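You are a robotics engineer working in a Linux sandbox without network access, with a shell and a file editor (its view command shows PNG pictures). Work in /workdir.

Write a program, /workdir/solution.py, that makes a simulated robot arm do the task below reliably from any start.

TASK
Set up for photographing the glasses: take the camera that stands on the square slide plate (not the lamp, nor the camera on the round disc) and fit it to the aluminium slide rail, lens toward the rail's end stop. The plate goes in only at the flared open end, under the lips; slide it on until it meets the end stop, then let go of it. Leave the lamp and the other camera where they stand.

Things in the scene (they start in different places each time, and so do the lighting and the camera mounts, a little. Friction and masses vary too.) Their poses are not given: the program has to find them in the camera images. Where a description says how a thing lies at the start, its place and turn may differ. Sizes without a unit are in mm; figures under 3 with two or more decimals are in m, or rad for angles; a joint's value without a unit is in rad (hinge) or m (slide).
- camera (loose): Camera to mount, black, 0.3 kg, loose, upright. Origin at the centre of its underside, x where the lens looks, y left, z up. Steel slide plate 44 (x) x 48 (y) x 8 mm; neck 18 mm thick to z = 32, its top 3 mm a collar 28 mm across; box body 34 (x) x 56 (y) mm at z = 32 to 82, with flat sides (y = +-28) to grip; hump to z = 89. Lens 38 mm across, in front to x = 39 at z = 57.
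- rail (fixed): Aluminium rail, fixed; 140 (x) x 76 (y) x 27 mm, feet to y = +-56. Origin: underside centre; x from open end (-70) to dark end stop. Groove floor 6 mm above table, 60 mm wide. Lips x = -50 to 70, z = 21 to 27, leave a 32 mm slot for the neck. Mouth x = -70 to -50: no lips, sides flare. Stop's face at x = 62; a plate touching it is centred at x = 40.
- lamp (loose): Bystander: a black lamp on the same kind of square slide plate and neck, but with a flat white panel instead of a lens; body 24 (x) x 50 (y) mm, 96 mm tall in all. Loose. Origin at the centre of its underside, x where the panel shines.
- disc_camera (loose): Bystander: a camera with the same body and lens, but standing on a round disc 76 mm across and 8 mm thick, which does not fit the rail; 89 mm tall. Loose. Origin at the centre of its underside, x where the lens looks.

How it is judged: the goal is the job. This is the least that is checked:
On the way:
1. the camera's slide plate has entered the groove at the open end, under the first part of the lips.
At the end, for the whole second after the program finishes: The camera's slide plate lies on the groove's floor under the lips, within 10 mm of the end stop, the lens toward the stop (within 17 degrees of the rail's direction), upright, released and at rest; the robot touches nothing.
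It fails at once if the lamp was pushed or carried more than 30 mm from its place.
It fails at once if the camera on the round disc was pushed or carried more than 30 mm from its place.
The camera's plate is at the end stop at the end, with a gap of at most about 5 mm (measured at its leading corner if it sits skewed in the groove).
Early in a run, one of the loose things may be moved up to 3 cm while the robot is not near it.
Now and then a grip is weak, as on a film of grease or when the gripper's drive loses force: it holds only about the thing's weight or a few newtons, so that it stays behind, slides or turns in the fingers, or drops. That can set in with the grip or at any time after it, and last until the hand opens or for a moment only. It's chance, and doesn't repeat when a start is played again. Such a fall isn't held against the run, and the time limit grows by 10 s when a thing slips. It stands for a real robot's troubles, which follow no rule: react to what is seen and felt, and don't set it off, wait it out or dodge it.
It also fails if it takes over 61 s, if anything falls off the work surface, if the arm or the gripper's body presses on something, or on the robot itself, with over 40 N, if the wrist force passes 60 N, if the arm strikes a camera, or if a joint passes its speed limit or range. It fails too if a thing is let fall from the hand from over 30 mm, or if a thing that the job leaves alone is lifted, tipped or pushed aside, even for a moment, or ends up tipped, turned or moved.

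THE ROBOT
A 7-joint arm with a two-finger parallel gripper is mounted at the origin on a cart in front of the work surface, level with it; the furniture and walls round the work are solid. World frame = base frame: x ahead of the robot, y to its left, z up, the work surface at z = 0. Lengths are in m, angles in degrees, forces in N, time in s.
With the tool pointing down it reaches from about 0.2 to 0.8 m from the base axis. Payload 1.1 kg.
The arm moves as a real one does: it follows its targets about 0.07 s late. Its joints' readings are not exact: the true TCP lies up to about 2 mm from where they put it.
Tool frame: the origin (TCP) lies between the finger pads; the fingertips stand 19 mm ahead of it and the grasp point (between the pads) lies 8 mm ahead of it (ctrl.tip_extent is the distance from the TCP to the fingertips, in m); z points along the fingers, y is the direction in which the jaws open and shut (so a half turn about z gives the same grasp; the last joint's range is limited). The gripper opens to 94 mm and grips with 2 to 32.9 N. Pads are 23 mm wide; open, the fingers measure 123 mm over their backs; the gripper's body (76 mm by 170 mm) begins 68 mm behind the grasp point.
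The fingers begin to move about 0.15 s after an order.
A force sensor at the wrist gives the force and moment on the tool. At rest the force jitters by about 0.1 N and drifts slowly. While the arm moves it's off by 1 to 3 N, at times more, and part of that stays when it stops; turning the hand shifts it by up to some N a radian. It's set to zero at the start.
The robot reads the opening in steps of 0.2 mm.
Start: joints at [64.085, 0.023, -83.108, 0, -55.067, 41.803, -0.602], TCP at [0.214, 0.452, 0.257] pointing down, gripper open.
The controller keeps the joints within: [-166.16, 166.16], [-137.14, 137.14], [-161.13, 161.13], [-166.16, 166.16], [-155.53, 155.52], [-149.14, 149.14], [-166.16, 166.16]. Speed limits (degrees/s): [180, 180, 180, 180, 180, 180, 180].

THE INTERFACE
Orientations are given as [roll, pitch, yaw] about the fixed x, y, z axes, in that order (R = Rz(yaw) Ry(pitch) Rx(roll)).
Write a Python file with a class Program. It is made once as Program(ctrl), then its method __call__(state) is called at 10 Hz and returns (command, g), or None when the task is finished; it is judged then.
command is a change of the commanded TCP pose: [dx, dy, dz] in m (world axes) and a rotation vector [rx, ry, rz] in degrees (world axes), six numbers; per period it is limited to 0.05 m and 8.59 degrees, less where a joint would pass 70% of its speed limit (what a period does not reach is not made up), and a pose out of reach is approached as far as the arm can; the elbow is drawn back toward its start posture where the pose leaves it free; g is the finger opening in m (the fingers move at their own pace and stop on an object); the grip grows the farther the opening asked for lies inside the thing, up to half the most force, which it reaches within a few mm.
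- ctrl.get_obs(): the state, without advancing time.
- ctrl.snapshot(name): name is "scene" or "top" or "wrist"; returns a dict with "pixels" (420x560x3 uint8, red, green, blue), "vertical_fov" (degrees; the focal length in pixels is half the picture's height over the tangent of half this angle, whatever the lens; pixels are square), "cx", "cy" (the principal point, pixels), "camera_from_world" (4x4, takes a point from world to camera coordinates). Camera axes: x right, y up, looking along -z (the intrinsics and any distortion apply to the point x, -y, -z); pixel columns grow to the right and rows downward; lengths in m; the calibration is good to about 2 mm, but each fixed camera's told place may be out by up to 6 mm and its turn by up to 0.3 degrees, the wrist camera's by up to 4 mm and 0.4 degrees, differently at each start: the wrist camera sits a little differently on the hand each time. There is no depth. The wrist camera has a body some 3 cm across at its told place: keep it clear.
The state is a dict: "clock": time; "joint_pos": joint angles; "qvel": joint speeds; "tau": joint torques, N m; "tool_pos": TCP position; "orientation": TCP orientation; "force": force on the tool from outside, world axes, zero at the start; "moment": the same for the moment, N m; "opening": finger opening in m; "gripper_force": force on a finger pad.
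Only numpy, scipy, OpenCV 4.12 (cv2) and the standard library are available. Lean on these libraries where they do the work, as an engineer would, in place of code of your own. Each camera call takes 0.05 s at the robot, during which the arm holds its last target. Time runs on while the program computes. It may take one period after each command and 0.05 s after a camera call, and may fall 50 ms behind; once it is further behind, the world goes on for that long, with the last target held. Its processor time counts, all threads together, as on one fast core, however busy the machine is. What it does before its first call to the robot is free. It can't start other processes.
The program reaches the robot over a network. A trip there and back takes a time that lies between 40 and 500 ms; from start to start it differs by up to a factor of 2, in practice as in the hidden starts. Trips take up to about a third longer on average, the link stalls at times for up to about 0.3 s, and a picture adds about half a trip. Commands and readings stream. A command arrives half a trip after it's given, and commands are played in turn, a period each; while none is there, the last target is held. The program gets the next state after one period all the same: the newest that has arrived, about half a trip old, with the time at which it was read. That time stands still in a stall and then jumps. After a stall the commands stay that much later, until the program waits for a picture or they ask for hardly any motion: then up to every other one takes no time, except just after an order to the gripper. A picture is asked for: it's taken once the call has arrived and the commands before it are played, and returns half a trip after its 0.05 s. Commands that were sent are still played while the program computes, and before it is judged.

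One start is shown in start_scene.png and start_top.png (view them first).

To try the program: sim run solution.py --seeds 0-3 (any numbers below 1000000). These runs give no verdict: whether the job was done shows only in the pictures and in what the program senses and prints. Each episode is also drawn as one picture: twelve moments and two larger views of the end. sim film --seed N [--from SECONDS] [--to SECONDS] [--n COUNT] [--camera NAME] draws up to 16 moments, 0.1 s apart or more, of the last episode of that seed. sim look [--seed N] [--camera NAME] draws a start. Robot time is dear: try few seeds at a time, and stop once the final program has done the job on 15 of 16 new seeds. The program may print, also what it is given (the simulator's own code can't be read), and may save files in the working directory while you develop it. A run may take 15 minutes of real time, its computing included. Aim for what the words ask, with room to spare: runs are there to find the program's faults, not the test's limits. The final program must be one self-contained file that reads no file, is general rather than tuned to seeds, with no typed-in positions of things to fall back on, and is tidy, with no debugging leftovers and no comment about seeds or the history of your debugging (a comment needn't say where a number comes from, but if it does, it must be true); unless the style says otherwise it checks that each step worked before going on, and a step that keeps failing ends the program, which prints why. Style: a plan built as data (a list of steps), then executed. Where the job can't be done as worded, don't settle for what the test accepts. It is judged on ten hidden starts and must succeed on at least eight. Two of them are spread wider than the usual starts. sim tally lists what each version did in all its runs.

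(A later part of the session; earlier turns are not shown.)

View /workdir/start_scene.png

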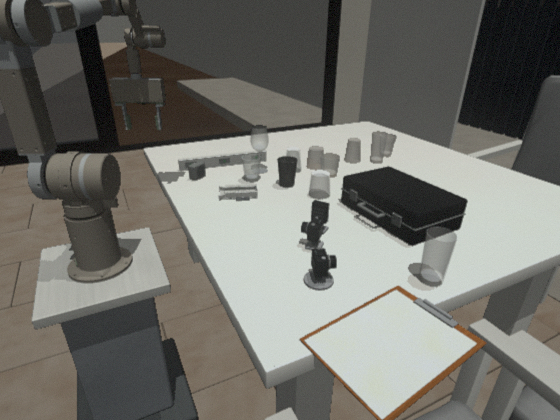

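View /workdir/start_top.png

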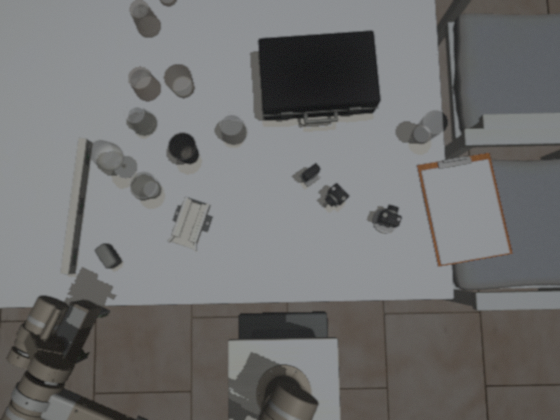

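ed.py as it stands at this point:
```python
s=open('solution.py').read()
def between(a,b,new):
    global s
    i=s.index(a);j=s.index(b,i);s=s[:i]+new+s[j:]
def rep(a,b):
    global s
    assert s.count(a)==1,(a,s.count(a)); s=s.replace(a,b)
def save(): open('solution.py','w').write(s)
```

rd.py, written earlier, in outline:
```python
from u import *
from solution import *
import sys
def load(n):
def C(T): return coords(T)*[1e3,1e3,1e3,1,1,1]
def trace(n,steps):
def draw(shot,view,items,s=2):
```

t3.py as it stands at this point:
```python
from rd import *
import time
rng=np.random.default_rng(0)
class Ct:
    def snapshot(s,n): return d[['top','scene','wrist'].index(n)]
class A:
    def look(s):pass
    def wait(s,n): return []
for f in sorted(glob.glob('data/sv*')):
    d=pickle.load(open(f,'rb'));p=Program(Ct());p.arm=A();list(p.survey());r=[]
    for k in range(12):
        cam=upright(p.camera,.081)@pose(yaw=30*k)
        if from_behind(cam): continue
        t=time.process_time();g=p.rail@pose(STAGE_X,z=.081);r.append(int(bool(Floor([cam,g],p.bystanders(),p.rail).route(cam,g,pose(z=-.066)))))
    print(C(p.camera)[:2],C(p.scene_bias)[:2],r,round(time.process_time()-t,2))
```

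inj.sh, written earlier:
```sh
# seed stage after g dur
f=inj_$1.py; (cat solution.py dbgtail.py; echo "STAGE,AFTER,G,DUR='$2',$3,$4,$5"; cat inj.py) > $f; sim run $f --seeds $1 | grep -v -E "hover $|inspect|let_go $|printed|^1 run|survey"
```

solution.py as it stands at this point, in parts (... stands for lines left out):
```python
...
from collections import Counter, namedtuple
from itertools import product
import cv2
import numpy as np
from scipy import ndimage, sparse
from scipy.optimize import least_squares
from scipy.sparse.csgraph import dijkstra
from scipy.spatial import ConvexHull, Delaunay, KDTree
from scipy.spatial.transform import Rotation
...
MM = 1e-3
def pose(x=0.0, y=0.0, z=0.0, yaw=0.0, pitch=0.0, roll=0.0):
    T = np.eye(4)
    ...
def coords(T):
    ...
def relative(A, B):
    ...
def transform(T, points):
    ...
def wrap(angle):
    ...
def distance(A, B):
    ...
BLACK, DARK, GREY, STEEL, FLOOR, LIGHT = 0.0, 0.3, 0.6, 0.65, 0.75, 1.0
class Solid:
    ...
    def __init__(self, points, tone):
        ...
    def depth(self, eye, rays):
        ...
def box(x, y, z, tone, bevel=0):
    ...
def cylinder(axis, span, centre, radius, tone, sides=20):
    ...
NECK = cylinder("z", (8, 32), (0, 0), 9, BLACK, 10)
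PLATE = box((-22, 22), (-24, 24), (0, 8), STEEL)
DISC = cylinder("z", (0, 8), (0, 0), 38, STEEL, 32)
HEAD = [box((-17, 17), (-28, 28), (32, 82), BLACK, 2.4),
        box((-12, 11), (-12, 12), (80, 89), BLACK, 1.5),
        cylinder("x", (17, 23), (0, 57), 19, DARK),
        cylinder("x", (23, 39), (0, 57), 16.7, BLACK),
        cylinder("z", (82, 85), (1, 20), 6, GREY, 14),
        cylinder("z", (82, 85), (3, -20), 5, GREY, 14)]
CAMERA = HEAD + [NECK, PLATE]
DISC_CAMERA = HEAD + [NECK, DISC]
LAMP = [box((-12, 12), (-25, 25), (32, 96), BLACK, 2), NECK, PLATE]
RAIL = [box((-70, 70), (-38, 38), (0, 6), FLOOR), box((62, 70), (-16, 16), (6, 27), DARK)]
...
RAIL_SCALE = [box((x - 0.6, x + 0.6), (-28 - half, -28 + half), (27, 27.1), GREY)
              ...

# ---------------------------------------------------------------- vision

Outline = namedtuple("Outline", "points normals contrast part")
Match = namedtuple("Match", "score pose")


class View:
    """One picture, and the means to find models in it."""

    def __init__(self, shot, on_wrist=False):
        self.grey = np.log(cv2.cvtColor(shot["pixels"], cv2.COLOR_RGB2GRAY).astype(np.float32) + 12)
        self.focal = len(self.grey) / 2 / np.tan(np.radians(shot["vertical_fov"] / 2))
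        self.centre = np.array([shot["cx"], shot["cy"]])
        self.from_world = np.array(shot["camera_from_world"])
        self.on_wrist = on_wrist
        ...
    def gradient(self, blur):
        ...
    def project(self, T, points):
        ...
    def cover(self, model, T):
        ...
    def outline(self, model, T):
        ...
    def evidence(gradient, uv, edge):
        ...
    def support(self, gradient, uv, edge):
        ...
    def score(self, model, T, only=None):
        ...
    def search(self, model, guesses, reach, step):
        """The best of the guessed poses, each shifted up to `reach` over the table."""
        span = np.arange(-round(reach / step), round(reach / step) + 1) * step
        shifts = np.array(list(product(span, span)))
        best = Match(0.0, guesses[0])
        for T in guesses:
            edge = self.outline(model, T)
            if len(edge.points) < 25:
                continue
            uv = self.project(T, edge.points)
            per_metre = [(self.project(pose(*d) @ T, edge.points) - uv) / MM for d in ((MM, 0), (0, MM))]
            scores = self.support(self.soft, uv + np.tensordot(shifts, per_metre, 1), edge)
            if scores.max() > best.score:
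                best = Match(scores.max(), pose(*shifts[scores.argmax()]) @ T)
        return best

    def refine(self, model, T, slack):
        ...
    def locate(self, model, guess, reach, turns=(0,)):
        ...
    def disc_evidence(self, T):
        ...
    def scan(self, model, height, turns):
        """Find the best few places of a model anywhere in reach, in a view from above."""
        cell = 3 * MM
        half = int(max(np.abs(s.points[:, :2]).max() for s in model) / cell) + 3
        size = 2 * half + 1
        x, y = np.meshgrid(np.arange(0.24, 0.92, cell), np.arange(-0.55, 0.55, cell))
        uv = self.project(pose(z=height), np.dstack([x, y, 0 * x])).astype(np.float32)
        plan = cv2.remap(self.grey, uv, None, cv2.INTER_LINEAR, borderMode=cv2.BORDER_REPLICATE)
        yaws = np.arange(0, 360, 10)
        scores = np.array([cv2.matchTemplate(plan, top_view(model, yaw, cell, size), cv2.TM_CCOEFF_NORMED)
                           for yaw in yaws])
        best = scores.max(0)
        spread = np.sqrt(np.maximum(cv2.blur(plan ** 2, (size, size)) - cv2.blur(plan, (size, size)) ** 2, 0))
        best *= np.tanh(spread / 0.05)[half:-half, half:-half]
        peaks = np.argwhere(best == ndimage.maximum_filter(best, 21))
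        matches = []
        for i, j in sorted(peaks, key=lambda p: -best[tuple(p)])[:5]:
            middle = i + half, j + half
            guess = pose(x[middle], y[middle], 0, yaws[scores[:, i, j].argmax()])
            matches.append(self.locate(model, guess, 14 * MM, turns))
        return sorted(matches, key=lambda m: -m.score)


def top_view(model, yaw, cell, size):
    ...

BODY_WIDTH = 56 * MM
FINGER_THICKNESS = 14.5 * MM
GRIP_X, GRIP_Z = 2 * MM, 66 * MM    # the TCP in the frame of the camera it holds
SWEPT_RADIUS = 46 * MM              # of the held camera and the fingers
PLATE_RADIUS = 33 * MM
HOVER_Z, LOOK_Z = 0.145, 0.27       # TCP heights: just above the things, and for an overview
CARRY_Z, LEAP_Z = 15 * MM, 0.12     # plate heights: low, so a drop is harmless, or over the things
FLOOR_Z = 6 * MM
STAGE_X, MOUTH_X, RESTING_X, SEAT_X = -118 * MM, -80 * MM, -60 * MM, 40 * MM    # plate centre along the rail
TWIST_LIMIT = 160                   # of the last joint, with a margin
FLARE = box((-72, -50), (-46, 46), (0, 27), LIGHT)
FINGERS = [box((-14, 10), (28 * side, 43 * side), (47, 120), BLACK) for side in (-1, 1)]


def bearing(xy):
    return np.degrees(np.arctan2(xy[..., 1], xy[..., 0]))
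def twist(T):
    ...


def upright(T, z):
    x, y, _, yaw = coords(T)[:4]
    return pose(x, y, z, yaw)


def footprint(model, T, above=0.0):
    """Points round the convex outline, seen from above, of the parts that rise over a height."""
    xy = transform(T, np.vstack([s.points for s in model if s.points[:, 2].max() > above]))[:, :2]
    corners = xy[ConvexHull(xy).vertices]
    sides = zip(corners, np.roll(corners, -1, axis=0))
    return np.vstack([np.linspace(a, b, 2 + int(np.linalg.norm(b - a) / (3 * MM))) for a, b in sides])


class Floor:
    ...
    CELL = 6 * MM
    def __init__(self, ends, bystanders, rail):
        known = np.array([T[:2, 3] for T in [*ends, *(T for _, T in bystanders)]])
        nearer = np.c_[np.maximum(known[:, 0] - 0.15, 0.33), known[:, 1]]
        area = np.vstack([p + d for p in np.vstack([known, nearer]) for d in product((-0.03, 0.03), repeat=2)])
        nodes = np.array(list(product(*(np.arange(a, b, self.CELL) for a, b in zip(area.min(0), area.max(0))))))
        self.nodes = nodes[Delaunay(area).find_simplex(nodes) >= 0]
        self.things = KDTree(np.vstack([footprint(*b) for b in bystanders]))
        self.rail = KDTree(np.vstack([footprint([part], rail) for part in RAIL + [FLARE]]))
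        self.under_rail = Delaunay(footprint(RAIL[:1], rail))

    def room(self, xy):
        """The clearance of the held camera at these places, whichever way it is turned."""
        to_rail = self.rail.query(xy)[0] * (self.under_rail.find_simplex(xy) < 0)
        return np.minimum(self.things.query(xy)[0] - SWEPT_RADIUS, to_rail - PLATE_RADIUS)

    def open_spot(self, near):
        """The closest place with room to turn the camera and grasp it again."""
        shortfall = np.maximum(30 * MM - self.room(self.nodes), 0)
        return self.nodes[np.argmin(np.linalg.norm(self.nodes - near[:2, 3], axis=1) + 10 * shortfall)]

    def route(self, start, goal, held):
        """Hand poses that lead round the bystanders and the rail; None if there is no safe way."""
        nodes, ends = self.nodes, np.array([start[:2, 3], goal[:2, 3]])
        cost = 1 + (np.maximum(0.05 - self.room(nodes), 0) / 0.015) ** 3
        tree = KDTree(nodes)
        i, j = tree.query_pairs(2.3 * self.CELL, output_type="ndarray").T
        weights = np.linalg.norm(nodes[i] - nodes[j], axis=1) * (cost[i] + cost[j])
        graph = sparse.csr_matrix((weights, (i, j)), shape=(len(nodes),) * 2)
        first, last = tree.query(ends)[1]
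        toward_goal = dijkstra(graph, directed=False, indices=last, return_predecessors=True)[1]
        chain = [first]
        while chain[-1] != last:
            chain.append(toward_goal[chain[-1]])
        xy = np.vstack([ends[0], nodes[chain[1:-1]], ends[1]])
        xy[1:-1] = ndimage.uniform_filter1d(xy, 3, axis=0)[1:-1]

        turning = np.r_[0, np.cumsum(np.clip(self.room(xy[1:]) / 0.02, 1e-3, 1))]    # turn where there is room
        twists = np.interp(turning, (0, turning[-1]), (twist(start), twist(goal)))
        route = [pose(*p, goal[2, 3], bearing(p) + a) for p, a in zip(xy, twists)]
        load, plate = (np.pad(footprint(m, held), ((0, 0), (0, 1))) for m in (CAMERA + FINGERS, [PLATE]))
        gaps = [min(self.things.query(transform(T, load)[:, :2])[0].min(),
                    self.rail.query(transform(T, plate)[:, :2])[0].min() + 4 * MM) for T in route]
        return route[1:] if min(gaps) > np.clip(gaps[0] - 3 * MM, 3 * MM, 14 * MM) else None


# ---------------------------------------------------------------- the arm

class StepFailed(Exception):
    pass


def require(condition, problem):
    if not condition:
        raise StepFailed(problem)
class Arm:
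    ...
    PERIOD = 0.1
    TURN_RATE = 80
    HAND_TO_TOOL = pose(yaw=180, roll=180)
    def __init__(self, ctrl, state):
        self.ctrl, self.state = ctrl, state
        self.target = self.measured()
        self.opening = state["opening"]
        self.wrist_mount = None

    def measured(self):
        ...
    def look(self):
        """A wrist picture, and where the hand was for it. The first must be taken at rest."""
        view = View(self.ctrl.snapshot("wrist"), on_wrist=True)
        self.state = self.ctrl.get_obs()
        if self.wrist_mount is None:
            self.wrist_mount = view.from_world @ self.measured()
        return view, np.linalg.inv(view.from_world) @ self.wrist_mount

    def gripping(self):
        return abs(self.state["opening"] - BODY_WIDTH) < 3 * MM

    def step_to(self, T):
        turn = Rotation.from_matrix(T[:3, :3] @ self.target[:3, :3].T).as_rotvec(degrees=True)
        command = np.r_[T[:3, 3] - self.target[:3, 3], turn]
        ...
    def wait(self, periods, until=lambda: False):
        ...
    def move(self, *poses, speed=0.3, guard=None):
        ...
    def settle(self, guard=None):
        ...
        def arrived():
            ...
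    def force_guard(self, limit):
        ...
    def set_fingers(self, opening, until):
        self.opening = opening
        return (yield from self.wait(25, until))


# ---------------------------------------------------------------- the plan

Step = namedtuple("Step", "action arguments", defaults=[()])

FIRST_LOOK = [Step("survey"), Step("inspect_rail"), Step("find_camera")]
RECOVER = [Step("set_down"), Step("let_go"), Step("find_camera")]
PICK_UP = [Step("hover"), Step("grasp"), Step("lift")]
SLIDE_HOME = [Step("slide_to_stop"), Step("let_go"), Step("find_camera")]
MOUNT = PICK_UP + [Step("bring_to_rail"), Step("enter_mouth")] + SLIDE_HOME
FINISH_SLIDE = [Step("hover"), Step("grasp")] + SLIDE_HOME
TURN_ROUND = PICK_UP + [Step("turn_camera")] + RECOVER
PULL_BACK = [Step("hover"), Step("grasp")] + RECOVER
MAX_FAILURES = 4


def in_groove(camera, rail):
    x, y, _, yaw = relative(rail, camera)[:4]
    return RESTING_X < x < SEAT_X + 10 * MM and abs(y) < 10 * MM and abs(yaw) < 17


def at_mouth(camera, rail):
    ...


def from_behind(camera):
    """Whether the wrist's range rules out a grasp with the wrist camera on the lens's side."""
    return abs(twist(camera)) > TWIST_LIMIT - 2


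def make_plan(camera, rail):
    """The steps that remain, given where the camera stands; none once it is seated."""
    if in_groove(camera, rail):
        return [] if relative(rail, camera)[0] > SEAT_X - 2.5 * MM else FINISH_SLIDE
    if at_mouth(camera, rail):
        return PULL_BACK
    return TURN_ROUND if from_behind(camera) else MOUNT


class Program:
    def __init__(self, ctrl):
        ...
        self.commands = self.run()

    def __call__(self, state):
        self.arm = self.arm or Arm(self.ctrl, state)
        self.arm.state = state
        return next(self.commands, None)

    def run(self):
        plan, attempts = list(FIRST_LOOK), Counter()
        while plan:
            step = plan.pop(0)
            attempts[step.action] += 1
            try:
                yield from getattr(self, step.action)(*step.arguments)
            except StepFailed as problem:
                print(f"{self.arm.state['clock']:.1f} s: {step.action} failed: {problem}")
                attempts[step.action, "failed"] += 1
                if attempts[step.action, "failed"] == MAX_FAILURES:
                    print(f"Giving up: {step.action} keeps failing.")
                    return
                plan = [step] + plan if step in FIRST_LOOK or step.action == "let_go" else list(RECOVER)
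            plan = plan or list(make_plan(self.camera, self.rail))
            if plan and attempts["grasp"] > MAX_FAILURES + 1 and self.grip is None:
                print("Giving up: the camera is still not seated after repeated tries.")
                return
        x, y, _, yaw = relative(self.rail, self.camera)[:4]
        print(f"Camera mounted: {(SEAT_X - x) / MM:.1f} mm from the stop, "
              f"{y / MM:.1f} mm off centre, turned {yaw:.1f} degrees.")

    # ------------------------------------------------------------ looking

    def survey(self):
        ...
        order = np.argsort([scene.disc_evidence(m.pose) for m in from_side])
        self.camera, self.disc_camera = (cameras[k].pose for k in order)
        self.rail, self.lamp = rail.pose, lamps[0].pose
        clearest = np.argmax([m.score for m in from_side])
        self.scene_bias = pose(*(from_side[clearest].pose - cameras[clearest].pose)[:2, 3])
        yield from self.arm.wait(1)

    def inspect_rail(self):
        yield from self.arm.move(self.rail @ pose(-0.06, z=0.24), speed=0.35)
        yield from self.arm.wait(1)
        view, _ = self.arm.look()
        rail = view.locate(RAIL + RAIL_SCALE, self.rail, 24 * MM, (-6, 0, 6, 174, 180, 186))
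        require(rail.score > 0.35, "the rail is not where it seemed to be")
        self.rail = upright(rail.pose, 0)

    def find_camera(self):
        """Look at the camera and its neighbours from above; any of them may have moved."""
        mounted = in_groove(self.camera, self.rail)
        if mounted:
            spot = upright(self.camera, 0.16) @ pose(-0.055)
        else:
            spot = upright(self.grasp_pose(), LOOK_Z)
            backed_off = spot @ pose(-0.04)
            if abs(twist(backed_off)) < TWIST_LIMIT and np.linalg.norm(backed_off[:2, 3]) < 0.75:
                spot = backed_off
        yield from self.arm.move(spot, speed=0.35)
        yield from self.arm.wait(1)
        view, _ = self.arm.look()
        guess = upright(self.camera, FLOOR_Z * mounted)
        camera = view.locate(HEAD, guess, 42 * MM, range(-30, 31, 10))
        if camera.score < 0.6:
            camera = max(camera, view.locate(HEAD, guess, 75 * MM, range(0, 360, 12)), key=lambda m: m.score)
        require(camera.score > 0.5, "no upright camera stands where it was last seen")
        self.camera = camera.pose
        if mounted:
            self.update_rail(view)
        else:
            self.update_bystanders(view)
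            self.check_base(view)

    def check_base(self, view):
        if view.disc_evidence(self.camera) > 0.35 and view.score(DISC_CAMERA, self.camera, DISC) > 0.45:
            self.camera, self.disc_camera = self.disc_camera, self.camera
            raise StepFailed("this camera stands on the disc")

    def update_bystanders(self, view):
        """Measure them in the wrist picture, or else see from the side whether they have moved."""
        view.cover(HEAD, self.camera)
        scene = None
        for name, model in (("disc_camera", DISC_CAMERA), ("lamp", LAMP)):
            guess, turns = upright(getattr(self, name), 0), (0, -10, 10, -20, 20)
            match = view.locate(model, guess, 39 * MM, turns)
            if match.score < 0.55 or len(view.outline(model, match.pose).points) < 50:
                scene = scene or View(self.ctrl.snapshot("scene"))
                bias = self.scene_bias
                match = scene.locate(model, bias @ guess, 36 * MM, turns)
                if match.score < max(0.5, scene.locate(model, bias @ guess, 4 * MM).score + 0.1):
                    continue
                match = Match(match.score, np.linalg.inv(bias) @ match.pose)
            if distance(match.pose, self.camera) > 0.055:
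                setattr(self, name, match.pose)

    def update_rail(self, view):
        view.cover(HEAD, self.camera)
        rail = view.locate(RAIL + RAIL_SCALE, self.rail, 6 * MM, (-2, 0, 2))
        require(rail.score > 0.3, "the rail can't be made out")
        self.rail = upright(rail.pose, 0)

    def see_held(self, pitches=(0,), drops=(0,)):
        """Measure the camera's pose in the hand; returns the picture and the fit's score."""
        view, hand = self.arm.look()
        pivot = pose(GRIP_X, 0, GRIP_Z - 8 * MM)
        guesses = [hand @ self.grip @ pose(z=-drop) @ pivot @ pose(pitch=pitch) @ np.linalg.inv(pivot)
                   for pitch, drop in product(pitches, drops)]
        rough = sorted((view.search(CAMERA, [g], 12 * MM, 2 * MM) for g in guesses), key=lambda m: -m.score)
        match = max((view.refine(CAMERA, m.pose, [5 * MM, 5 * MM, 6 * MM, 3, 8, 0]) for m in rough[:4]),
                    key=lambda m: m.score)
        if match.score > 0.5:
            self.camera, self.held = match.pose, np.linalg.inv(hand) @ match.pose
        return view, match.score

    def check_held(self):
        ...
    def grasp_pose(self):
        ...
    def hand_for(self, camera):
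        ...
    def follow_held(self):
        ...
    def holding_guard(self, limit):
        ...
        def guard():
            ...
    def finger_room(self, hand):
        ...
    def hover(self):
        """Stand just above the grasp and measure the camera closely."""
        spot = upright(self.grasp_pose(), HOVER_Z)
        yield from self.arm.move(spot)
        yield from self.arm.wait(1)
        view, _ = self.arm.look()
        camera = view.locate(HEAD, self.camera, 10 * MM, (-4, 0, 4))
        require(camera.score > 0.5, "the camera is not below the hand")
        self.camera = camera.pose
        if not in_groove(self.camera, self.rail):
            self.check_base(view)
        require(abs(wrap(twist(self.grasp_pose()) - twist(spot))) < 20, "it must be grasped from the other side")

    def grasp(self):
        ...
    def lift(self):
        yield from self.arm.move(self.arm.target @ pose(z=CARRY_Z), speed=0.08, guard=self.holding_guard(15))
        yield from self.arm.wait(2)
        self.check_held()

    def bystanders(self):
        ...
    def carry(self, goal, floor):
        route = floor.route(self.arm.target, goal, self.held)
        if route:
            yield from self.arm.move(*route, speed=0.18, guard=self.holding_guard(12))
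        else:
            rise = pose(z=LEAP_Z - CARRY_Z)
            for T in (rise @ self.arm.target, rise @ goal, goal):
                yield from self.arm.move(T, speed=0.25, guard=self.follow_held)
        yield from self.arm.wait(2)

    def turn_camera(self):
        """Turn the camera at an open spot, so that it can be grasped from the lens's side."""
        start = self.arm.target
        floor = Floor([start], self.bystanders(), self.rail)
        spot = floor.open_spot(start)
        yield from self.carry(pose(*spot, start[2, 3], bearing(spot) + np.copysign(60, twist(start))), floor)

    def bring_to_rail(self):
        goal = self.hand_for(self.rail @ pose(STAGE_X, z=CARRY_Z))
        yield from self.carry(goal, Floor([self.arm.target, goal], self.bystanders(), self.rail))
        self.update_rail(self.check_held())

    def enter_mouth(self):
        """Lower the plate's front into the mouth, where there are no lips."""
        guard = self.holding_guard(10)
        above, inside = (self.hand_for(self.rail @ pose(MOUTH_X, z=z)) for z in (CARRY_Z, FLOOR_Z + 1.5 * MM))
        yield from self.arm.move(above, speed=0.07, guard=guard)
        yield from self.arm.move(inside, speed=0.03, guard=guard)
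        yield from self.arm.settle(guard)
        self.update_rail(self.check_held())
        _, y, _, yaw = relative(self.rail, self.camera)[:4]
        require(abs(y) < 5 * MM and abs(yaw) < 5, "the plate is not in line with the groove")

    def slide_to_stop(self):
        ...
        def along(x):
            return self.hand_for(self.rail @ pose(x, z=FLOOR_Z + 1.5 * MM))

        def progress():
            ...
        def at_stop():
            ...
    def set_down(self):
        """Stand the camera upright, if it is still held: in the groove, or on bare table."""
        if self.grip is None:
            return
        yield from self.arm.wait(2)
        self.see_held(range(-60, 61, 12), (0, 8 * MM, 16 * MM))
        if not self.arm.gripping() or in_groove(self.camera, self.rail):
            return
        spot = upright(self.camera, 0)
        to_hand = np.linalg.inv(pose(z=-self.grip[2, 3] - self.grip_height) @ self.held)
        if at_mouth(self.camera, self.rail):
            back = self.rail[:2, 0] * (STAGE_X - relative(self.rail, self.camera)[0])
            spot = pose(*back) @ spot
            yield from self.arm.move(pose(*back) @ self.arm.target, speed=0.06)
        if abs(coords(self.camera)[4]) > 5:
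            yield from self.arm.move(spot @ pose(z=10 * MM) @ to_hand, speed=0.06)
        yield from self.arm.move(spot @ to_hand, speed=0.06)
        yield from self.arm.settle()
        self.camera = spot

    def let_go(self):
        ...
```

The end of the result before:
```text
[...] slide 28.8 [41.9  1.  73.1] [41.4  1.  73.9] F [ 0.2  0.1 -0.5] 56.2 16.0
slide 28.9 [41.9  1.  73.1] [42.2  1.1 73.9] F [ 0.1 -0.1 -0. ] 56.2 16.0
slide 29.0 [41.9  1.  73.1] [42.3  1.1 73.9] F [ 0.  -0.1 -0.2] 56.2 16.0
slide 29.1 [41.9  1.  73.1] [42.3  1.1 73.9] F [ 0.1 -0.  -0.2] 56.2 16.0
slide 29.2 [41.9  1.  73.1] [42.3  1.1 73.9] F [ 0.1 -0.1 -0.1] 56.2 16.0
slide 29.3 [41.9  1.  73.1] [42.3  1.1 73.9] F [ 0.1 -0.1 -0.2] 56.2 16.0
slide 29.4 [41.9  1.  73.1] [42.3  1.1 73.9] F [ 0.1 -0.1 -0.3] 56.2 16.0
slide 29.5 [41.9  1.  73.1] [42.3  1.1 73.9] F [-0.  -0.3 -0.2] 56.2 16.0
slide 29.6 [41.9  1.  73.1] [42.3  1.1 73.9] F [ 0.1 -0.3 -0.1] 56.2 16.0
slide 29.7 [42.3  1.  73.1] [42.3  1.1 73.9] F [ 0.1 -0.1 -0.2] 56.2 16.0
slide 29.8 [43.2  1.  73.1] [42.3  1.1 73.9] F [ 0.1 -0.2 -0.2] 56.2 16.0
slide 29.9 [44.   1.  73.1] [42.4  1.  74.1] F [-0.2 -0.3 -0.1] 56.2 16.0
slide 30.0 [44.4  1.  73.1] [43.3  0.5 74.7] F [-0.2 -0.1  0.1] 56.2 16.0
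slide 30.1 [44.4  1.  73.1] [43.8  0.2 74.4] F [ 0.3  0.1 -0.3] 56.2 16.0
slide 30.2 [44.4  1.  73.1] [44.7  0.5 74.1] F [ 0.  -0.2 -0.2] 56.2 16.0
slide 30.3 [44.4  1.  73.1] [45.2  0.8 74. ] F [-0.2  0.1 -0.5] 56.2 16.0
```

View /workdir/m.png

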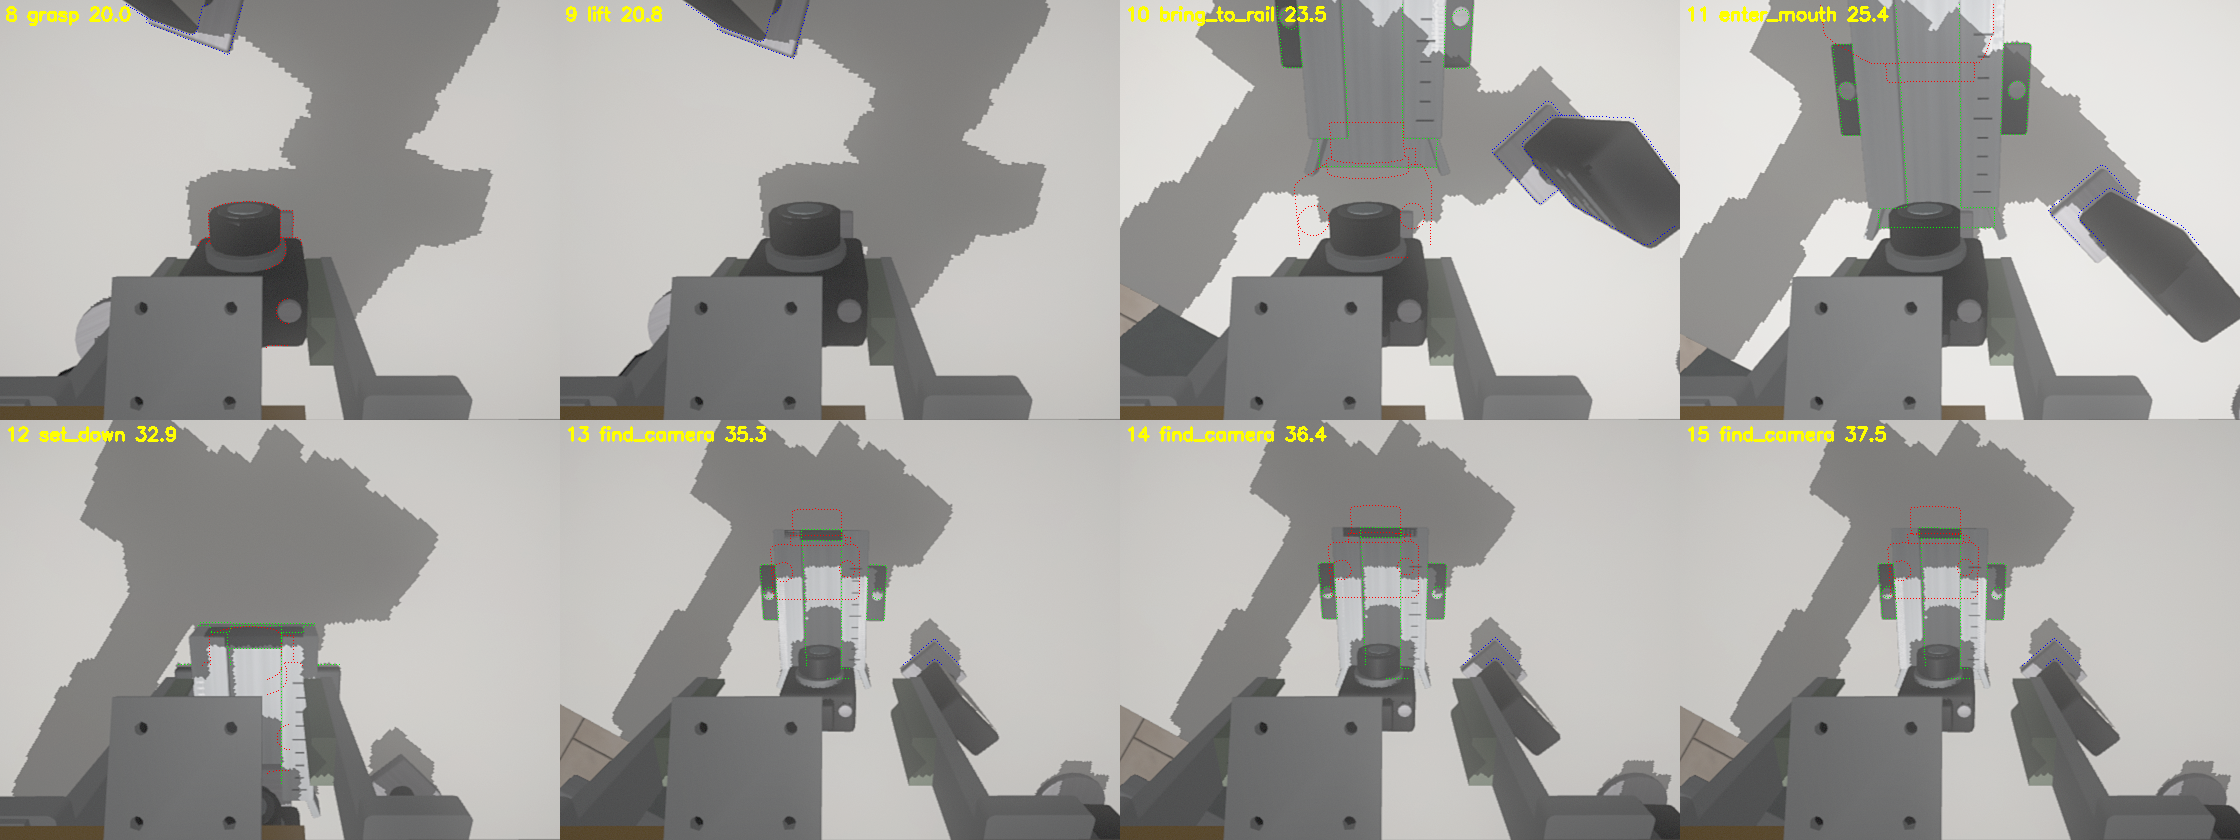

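```bash
cd /workdir; python3 - <<'E'
from ed import *
between("    def inspect_rail(","    def check_base(",'''    def inspect_rail(self):
        view = yield from self.arm.look_from(self.rail @ pose(-0.06, z=0.24))
        rail = view.locate(RAIL + RAIL_SCALE, self.rail, 24 * MM, (-6, 0, 6, 174, 180, 186))
        require(rail.score > 0.35, "the rail is not where it seemed to be")
        self.rail = upright(rail.pose, 0)

    def find_camera(self):
        """Look at the camera and its surroundings from above; any loose thing may have moved."""
        mounted = in_groove(self.camera, self.rail)
        if mounted:
            spot = self.rail @ pose(-0.06, z=0.19)
            guesses = [self.rail @ pose(x, z=FLOOR_Z) for x in (0.02, -0.06)]
        else:
            spot = overview_pose(self.grasp_pose())
            guesses = [upright(self.camera, 0)]
        view = yield from self.arm.look_from(spot)
        camera = best(view.locate(HEAD, T, 42 * MM, range(-30, 31, 10)) for T in guesses)
        if camera.score < 0.6:
            camera = best([camera, view.locate(HEAD, guesses[0], 66 * MM, range(0, 360, 12))])
        if camera.score < 0.5:
            yield from self.search_table()
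            raise StepFailed("the camera was not where it was last seen")
        self.camera = camera.pose
        if mounted:
            self.update_rail(view)
        else:
            self.update_bystanders(view)
            self.check_base(view)

    def search_table(self):
        """Move out of the top camera's way and look for the camera everywhere."""
        yield from self.arm.move(upright(self.arm.target, LOOK_Z), self.arm.home, speed=0.35)
        matches = View(self.ctrl.snapshot("top")).scan(CAMERA, 70 * MM, range(0, 360, 20))
        matches = [m for m in matches if all(distance(m.pose, T) > 0.05 for _, T in self.bystanders())]
        require(matches and matches[0].score > 0.4, "no upright camera is in sight; it may have fallen over")
        self.camera = matches[0].pose

''')
between("    def update_bystanders(","    def update_rail(",'''    def update_bystanders(self, view):
        """Measure them in the wrist picture, or else see from the side whether they have moved."""
        view.cover(HEAD, self.camera)
        scene = None
        for name, model in (("disc_camera", DISC_CAMERA), ("lamp", LAMP)):
            guess, turns = upright(getattr(self, name), 0), (0, -10, 10, -20, 20)
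            match = view.locate(model, guess, 39 * MM, turns)
            if match.score < 0.55 or len(view.outline(model, match.pose).points) < 50:
                scene = scene or View(self.ctrl.snapshot("scene"))
                match = scene.locate(model, self.scene_bias @ guess, 36 * MM, turns)
                unmoved = scene.locate(model, self.scene_bias @ guess, 4 * MM)
                if match.score < max(0.55, unmoved.score + 0.1):
                    continue
                match = Match(match.score, np.linalg.inv(self.scene_bias) @ match.pose)
            if distance(match.pose, self.camera) > 0.055:
                setattr(self, name, match.pose)

''')
rep('''

class View:''','''

def best(matches):
    return max(matches, key=lambda m: m.score)


class View:''')
rep('''        best = Match(0.0, guesses[0])
''','''        matches = [Match(0.0, guesses[0])]
''')
rep('''            if scores.max() > best.score:
                best = Match(scores.max(), pose(*shifts[scores.argmax()]) @ T)
        return best
''','''            matches.append(Match(scores.max(), pose(*shifts[scores.argmax()]) @ T))
        return best(matches)
''')
between("        best = scores.max(0)","            middle =",'''        spread = np.sqrt(np.maximum(cv2.blur(plan ** 2, (size, size)) - cv2.blur(plan, (size, size)) ** 2, 0))
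        likeness = scores.max(0) * np.tanh(spread / 0.05)[half:-half, half:-half]    # bare table doesn't count
        peaks = np.argwhere(likeness == ndimage.maximum_filter(likeness, 21))
        matches = []
        for i, j in sorted(peaks, key=lambda p: -likeness[tuple(p)])[:6]:
''')
between("        match = max((view.refine(CAMERA","        if match.score > 0.5",'''        match = best(view.refine(CAMERA, m.pose, [5 * MM, 5 * MM, 6 * MM, 3, 8, 0]) for m in rough[:4])
''')
rep('''def footprint(''','''def overview_pose(grasp):
    """A hand pose above a grasp from which the wrist camera sees its surroundings."""
    spot = upright(grasp, LOOK_Z) @ pose(-0.04)
    xy = spot[:2, 3] * min(1, LOOK_REACH / np.linalg.norm(spot[:2, 3]))
    return pose(*xy, LOOK_Z, bearing(xy) + np.clip(twist(spot), -TWIST_LIMIT, TWIST_LIMIT) if twist(spot) * twist(grasp) > -90 ** 2 else bearing(xy) + twist(grasp))


def footprint(''')
between("    return pose(*xy, LOOK_Z","\n\ndef footprint","    return pose(*xy, LOOK_Z, bearing(xy) + twist(grasp))\n")
rep("CARRY_Z, LEAP_Z","LOOK_REACH = 0.72                   # from the base, at that height\nCARRY_Z, LEAP_Z")
rep("        self.target = self.measured()\n        self.opening","        self.home = self.target = self.measured()\n        self.opening")
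rep('''    def gripping(self):''','''    def look_from(self, T):
        """Move to a pose and take a wrist picture there."""
        yield from self.move(T, speed=0.35)
        yield from self.wait(1)
        view, hand = self.look()
        if np.linalg.norm(relative(T, hand)[:3]) > 10 * MM and not (yield from self.settle()):
            self.target = self.measured()    # the controller cut the motion short
        return view

    def gripping(self):''')
between("        spot = upright(self.grasp_pose(), HOVER_Z)","        camera = view.locate(HEAD, self.camera, 10",'''        spot = upright(self.grasp_pose(), HOVER_Z)
        view = yield from self.arm.look_from(spot)
''')
rep('''        yield from self.arm.wait(2)
        self.check_held()
''','''        yield from self.arm.wait(2)
        self.update_bystanders(self.check_held())
''')
between("    def bring_to_rail(","        self.update_rail(self.check_held())",'''    def bring_to_rail(self):
        """Hold the camera in front of the rail, or right over its mouth if a bystander is in the way."""
        goal = self.hand_for(self.rail @ pose(STAGE_X, z=CARRY_Z))
        floor = Floor([self.arm.target, goal], self.bystanders(), self.rail)
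        if floor.gaps(goal, self.held)[0] < 8 * MM:
            goal = self.hand_for(self.rail @ pose(MOUTH_X - 4 * MM, z=CARRY_Z))
            require(floor.gaps(goal, self.held)[0] > 3 * MM, "a bystander blocks the rail's mouth")
        yield from self.carry(goal, floor)
''')
between("        load, plate = (np.pad","\n\n# ---------------------------------------------------------------- the arm",'''        gaps = [min(self.gaps(T, held)) for T in route]
        return route[1:] if min(gaps) > np.clip(gaps[0] - 3 * MM, 3 * MM, 12 * MM) else None
''')
rep('''    def open_spot(''','''    def gaps(self, hand, held):
        """The held camera's distances from the bystanders and from the rail."""
        return [obstacle.query(transform(hand @ held, points)[:, :2])[0].min()
                for obstacle, points in ((self.things, self.load), (self.rail, self.plate))]

    def open_spot(''')
rep('''        self.under_rail =''','''        self.load, self.plate = (np.pad(footprint(model, np.eye(4)), ((0, 0), (0, 1)))
                                 for model in (CAMERA + FINGERS, [PLATE]))
        self.under_rail =''')
rep("FLOOR_Z = 6 * MM\n","FLOOR_Z = 6 * MM\nGLIDE_Z = FLOOR_Z + 2.5 * MM        # clear of both the groove's floor and the lips\n")
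rep("(CARRY_Z, FLOOR_Z + 1.5 * MM))","(CARRY_Z, GLIDE_Z))");rep("pose(x, z=FLOOR_Z + 1.5 * MM))","pose(x, z=GLIDE_Z))")
rep("self.holding_guard(10)","self.holding_guard(14)")
between("def make_plan(","    if at_mouth(camera",'''def make_plan(camera, rail, clock):
    """The steps that remain, given where the camera stands; none once it is seated."""
    if in_groove(camera, rail):
        tolerance = 2.5 * MM if clock < LAST_RETRY else 4.5 * MM
        return [] if SEAT_X - relative(rail, camera)[0] < tolerance else FINISH_SLIDE
''')
rep("MAX_FAILURES = 4\n","MAX_FAILURES, MAX_GRASPS = 4, 6\nLAST_RETRY = 48    # s; after this there is no time to close a small gap with another push\n")
between("    def run(self):","        x, y, _, yaw = relative(self.rail, self.camera)[:4]\n        print",'''    def run(self):
        plan, failures, grasps = list(FIRST_LOOK), Counter(), 0
        while plan:
            step = plan.pop(0)
            grasps += step == "grasp"
            if grasps > MAX_GRASPS:
                print("Giving up: the camera is still not seated after repeated tries.")
                return
            try:
                yield from getattr(self, step)()
            except StepFailed as problem:
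                print(f"{self.arm.state['clock']:.1f} s: {step} failed: {problem}")
                failures[step] += 1
                if failures[step] == MAX_FAILURES:
                    print(f"Giving up: {step} keeps failing.")
                    return
                plan = [step] + plan if step in REPEATABLE else list(RECOVER)
            plan = plan or list(make_plan(self.camera, self.rail, self.arm.state["clock"]))
''')
between('Step = namedtuple','MAX_FAILURES,','''# Each step is the name of a method of Program.
FIRST_LOOK = ["survey", "inspect_rail", "find_camera"]
PICK_UP = ["hover", "grasp", "lift"]
SLIDE_HOME = ["slide_to_stop", "let_go", "find_camera"]
RECOVER = ["set_down", "let_go", "find_camera"]
MOUNT = PICK_UP + ["bring_to_rail", "enter_mouth"] + SLIDE_HOME
TURN_ROUND = PICK_UP + ["turn_camera"] + RECOVER
PULL_BACK = ["hover", "grasp"] + RECOVER
FINISH_SLIDE = ["hover", "grasp"] + SLIDE_HOME
REPEATABLE = FIRST_LOOK + ["let_go"]    # simply tried again; other failures lead to RECOVER
''')
rep('''        if abs(coords(self.camera)[4]) > 5:
            yield from self.arm.move(spot @ pose(z=10 * MM) @ to_hand, speed=0.06)
''','''        if abs(coords(self.camera)[4]) > 5:
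            yield from self.arm.move(spot @ pose(z=10 * MM) @ to_hand, speed=0.06)
''')
save()
E
cat > t4.py <<'E'
from rd import *
rng=np.random.default_rng(0)
class Ct:
    def snapshot(s,n): return d[['top','scene','wrist'].index(n)]
class A:
    def look(s):pass
    def wait(s,n): return []
for f in sorted(glob.glob('data/sv*')):
    d=pickle.load(open(f,'rb'));p=Program(Ct());p.arm=A();list(p.survey());L,D=p.lamp,p.disc_camera;r=[]
    for k in range(5):
        a=rng.uniform(0,7);o=pose(*(.028*(k>0)*np.array([np.cos(a),np.sin(a)])))
        p.lamp,p.disc_camera=o@L,o@D;p.update_bystanders(View(d[2],True));r.append((round(distance(p.lamp,L)*1e3),round(distance(p.disc_camera,D)*1e3)))
    print(r)
E
python3 t4.py; python3 t3.py; sh inj.sh 14 slide_to_stop 8 0.0562 999; sh inj.sh 15 bring_to_rail 3 0.0575 999
```

```text
[(0, 0), (2, 2), (2, 2), (3, 2), (2, 1)]
[(0, 0), (2, 2), (2, 1), (2, 1), (1, 2)]
[(0, 0), (2, 0), (2, 1), (2, 0), (2, 1)]
[(0, 0), (1, 2), (1, 2), (1, 2), (1, 2)]
[(0, 0), (1, 2), (1, 2), (1, 2), (1, 2)]
[(0, 0), (2, 0), (2, 0), (28, 1), (28, 28)]
[(0, 0), (3, 1), (3, 1), (3, 1), (4, 1)]
[(0, 0), (3, 1), (2, 0), (2, 0), (2, 0)]
[(0, 0), (4, 5), (28, 5), (4, 5), (4, 5)]
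[(0, 0), (2, 1), (2, 1), (2, 1), (2, 1)]
[(0, 0), (3, 1), (3, 1), (3, 0), (3, 1)]
[(0, 0), (3, 0), (3, 1), (3, 1), (3, 1)]
[ 500.6 -230.4] [-2.8  2.4] [1, 1, 1, 1, 1, 1, 1, 1, 1, 1] 0.03
[642.9 -76.7] [-6.9  4.8] [0, 0, 0, 0, 0, 0, 0, 0, 0, 0, 1] 0.04
[674.9 -16.2] [ 0.1 -1.8] [1, 1, 1, 1, 1, 1, 1, 1, 1, 1] 0.03
[ 479.1 -105.8] [1.7 1.1] [1, 1, 1, 1, 1, 1, 1, 1, 1, 1] 0.04
[ 674.9 -250.5] [3.6 8.5] [1, 1, 1, 1, 1, 1, 1, 1, 1, 1] 0.04
[ 484.7 -200.6] [-5.4 -2.5] [1, 1, 1, 1, 1, 1, 1, 1, 1, 1] 0.04
[ 514.9 -204.2] [5.6 2.7] [1, 1, 1, 1, 1, 1, 1, 1, 1, 1] 0.03
[599.1 -28.5] [-6.3  6.6] [1, 1, 1, 1, 1, 1, 1, 1, 1, 1] 0.03
[ 599.8 -159. ] [9.3 8.1] [1, 1, 1, 1, 1, 1, 1, 1, 1, 1] 0.04
[ 444.6 -237.8] [ 0.9 -3.3] [1, 1, 1, 1, 1, 1, 1, 1, 1, 1] 0.05
[ 568.7 -129.3] [-1.  -6.4] [1, 1, 1, 1, 1, 1, 1, 1, 1, 1, 1] 0.05
[515.9 -64.1] [-5.   0.6] [1, 1, 1, 1, 1, 1, 1, 1, 1, 1] 0.04
seed 14: ran (50.01 s, 1.21 s of it while the program computed)
  peaks (forces smoothed over 0.04 s; joint_speed as a share of its limit): {'wrist_N': 5.42, 'joint_speed': 0.44}
    /workdir/data/run_54900026205.pkl
    5.3 find_camera cam [ 562.1 -219.6   -1.1  143.3] rail [499.3  38.1  36.1] lamp [509.9 -76.3] disc [ 481.9 -310.6]
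    9.0 grasp held [  1.8  -0.8 -68.  179.7   1. ] inrail [-102.2 -244.4   -1.7  106.4    1.1] F [-0.1  1.   0.9]
    9.8 lift held [  1.7  -0.8 -68.1 179.6   1. ] inrail [-102.5 -243.9   12.9  106.4    1.1] F [-0.1  0.4 -4.3]
    11.3 turn_camera held [  1.7  -0.8 -68.1 179.6   1. ] inrail [-100.9 -242.4   15.4   71.8    1.2] F [ 0.1  0.1 -4.4]
    12.6 set_down held [  2.8  -0.9 -68.5 179.7   2.5] inrail [-101.3 -242.8    0.    62.6    0. ] F [ 0.2  0.4 -4.1]
    17.0 find_camera cam [ 561.  -222.7   -2.5   99. ] rail [499.3  38.1  36.1] lamp [512.8 -85.1] disc [ 483.4 -313.2]
    20.4 grasp held [ -3.7  -1.  -66.3   0.3   1.3] inrail [-102.9 -249.3   -0.1   63.7    1.1] F [ 0.2  0.4 -0. ]
    21.2 lift held [ -3.9  -1.  -66.2   0.3   1.4] inrail [-103.2 -249.1   14.7   63.7    1.3] F [ 0.   0.1 -4. ]
    24.2 bring_to_rail held [ -3.9  -1.  -66.4   0.2   1.4] inrail [-119.3    1.    17.     0.3    1.1] F [-0.   0.6 -4.6]
    26.1 enter_mouth held [ -3.9  -1.  -66.3   0.2   1.4] inrail [-80.7   0.5   9.7  -0.    1.3] F [-0.2  0.2 -4.1]
    INJECT 26.8667
    33.2 s: slide_to_stop failed: the end stop was not felt
    33.6 set_down held [ -3.9  -1.  -66.3   0.2   1.4] inrail [41.6  0.   9.6  0.2  1.3] F [-0.1  0.1 -0.4]
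    36.2 find_camera cam [454.2   4.7   4.4  36.5] rail [499.5  38.   36.3] lamp [513.2 -84.6] disc [ 483.4 -313.2]
    39.3 grasp held [ -3.6  -0.9 -66.    0.    1.4] inrail [-57.3   0.1   6.3   0.5   1.3] F [ 0.1 -0.2 -0.7]
    45.4 s: slide_to_stop failed: the end stop was not felt
    45.8 set_down held [ -8.7  -1.  -65.2   0.1   6.7] inrail [38.9  0.2 10.4  0.1  6.6] F [-0.6 -0.1 -4.3]
    48.4 find_camera cam [527.9  59.4   4.7  36.4] rail [499.4  38.2  36.1] lamp [513.2 -84.6] disc [ 483.4 -313.2]
    Camera mounted: 4.4 mm from the stop, 0.3 mm off centre, turned 0.2 degrees.
seed 14 drawn, picture: /workdir/pics/film_32_14.png
seed 15: ran (35.29 s, 0.9 s of it while the program computed)
  peaks (forces smoothed over 0.04 s; joint_speed as a share of its limit): {'wrist_N': 4.09, 'joint_speed': 0.24}
    /workdir/data/run_107594410055.pkl
    5.0 find_camera cam [712.6 -29.1  -1.  -57.8] rail [597.3 137.9 -20. ] lamp [ 485.4 -260.6] disc [ 463. -126.]
    6.3 s: hover failed: the camera is not below the hand
    6.3 set_down 
    7.8 find_camera cam [732.2 -13.   -1.6 -57.8] rail [597.3 137.9 -20. ] lamp [ 485.2 -260.5] disc [ 462.7 -126. ]
    11.3 grasp held [ -2.9   3.6 -64.9   0.4   1. ] inrail [179.2 -91.8   1.1 -36.8   0.9] F [ 0.5 -0.9 -0.3]
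    12.3 lift held [ -2.9   3.7 -65.    0.3   1. ] inrail [179.2 -91.8  15.1 -36.9   1. ] F [-0.2 -0.8 -2.6]
    INJECT 12.925
    13.3 s: bring_to_rail failed: it ran into something
    14.8 set_down held [  3.3   3.8 -86.7   3.3   0.9] inrail [ 102.6 -123.1    0.   -30.9    0. ] F [-0.2 -1.1  0. ]
    17.4 find_camera cam [649.8 -14.6  -0.8 -55.2] rail [597.3 137.9 -20. ] lamp [ 485.3 -261.3] disc [ 463.9 -126.1]
    20.9 grasp held [ -2.8   3.7 -64.9   0.2   0.9] inrail [ 101.3 -124.7    1.2  -34.6    0.7] F [ 0.2 -0.6  2. ]
    21.8 lift held [ -2.9   3.7 -65.1   0.1   0.9] inrail [ 101.  -124.7   15.9  -34.7    0.8] F [-0.2 -0.4 -2.9]
    25.2 bring_to_rail held [ -2.9   3.8 -65.2  -0.    0.9] inrail [-121.8    2.    17.1    0.3    0.8] F [ 0.7 -0.2 -2.8]
    27.4 enter_mouth held [ -2.9   3.7 -65.1   0.    0.9] inrail [-80.1   0.4  10.8  -0.1   0.8] F [ 0.2 -0.5 -2.6]
    31.2 slide_to_stop held [ -2.9   3.7 -65.1   0.    0.9] inrail [33.2  0.2 10.7  0.1  0.8] F [-2.3  0.4 -2.4]
    33.8 find_camera cam [634.6 124.5   5.2 -19.9] rail [597.4 138.1 -20. ] lamp [ 485.3 -261.3] disc [ 463.9 -126.1]
    Camera mounted: 0.4 mm from the stop, -0.0 mm off centre, turned 0.1 degrees.
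seed 15 drawn, picture: /workdir/pics/film_33_15.png
```

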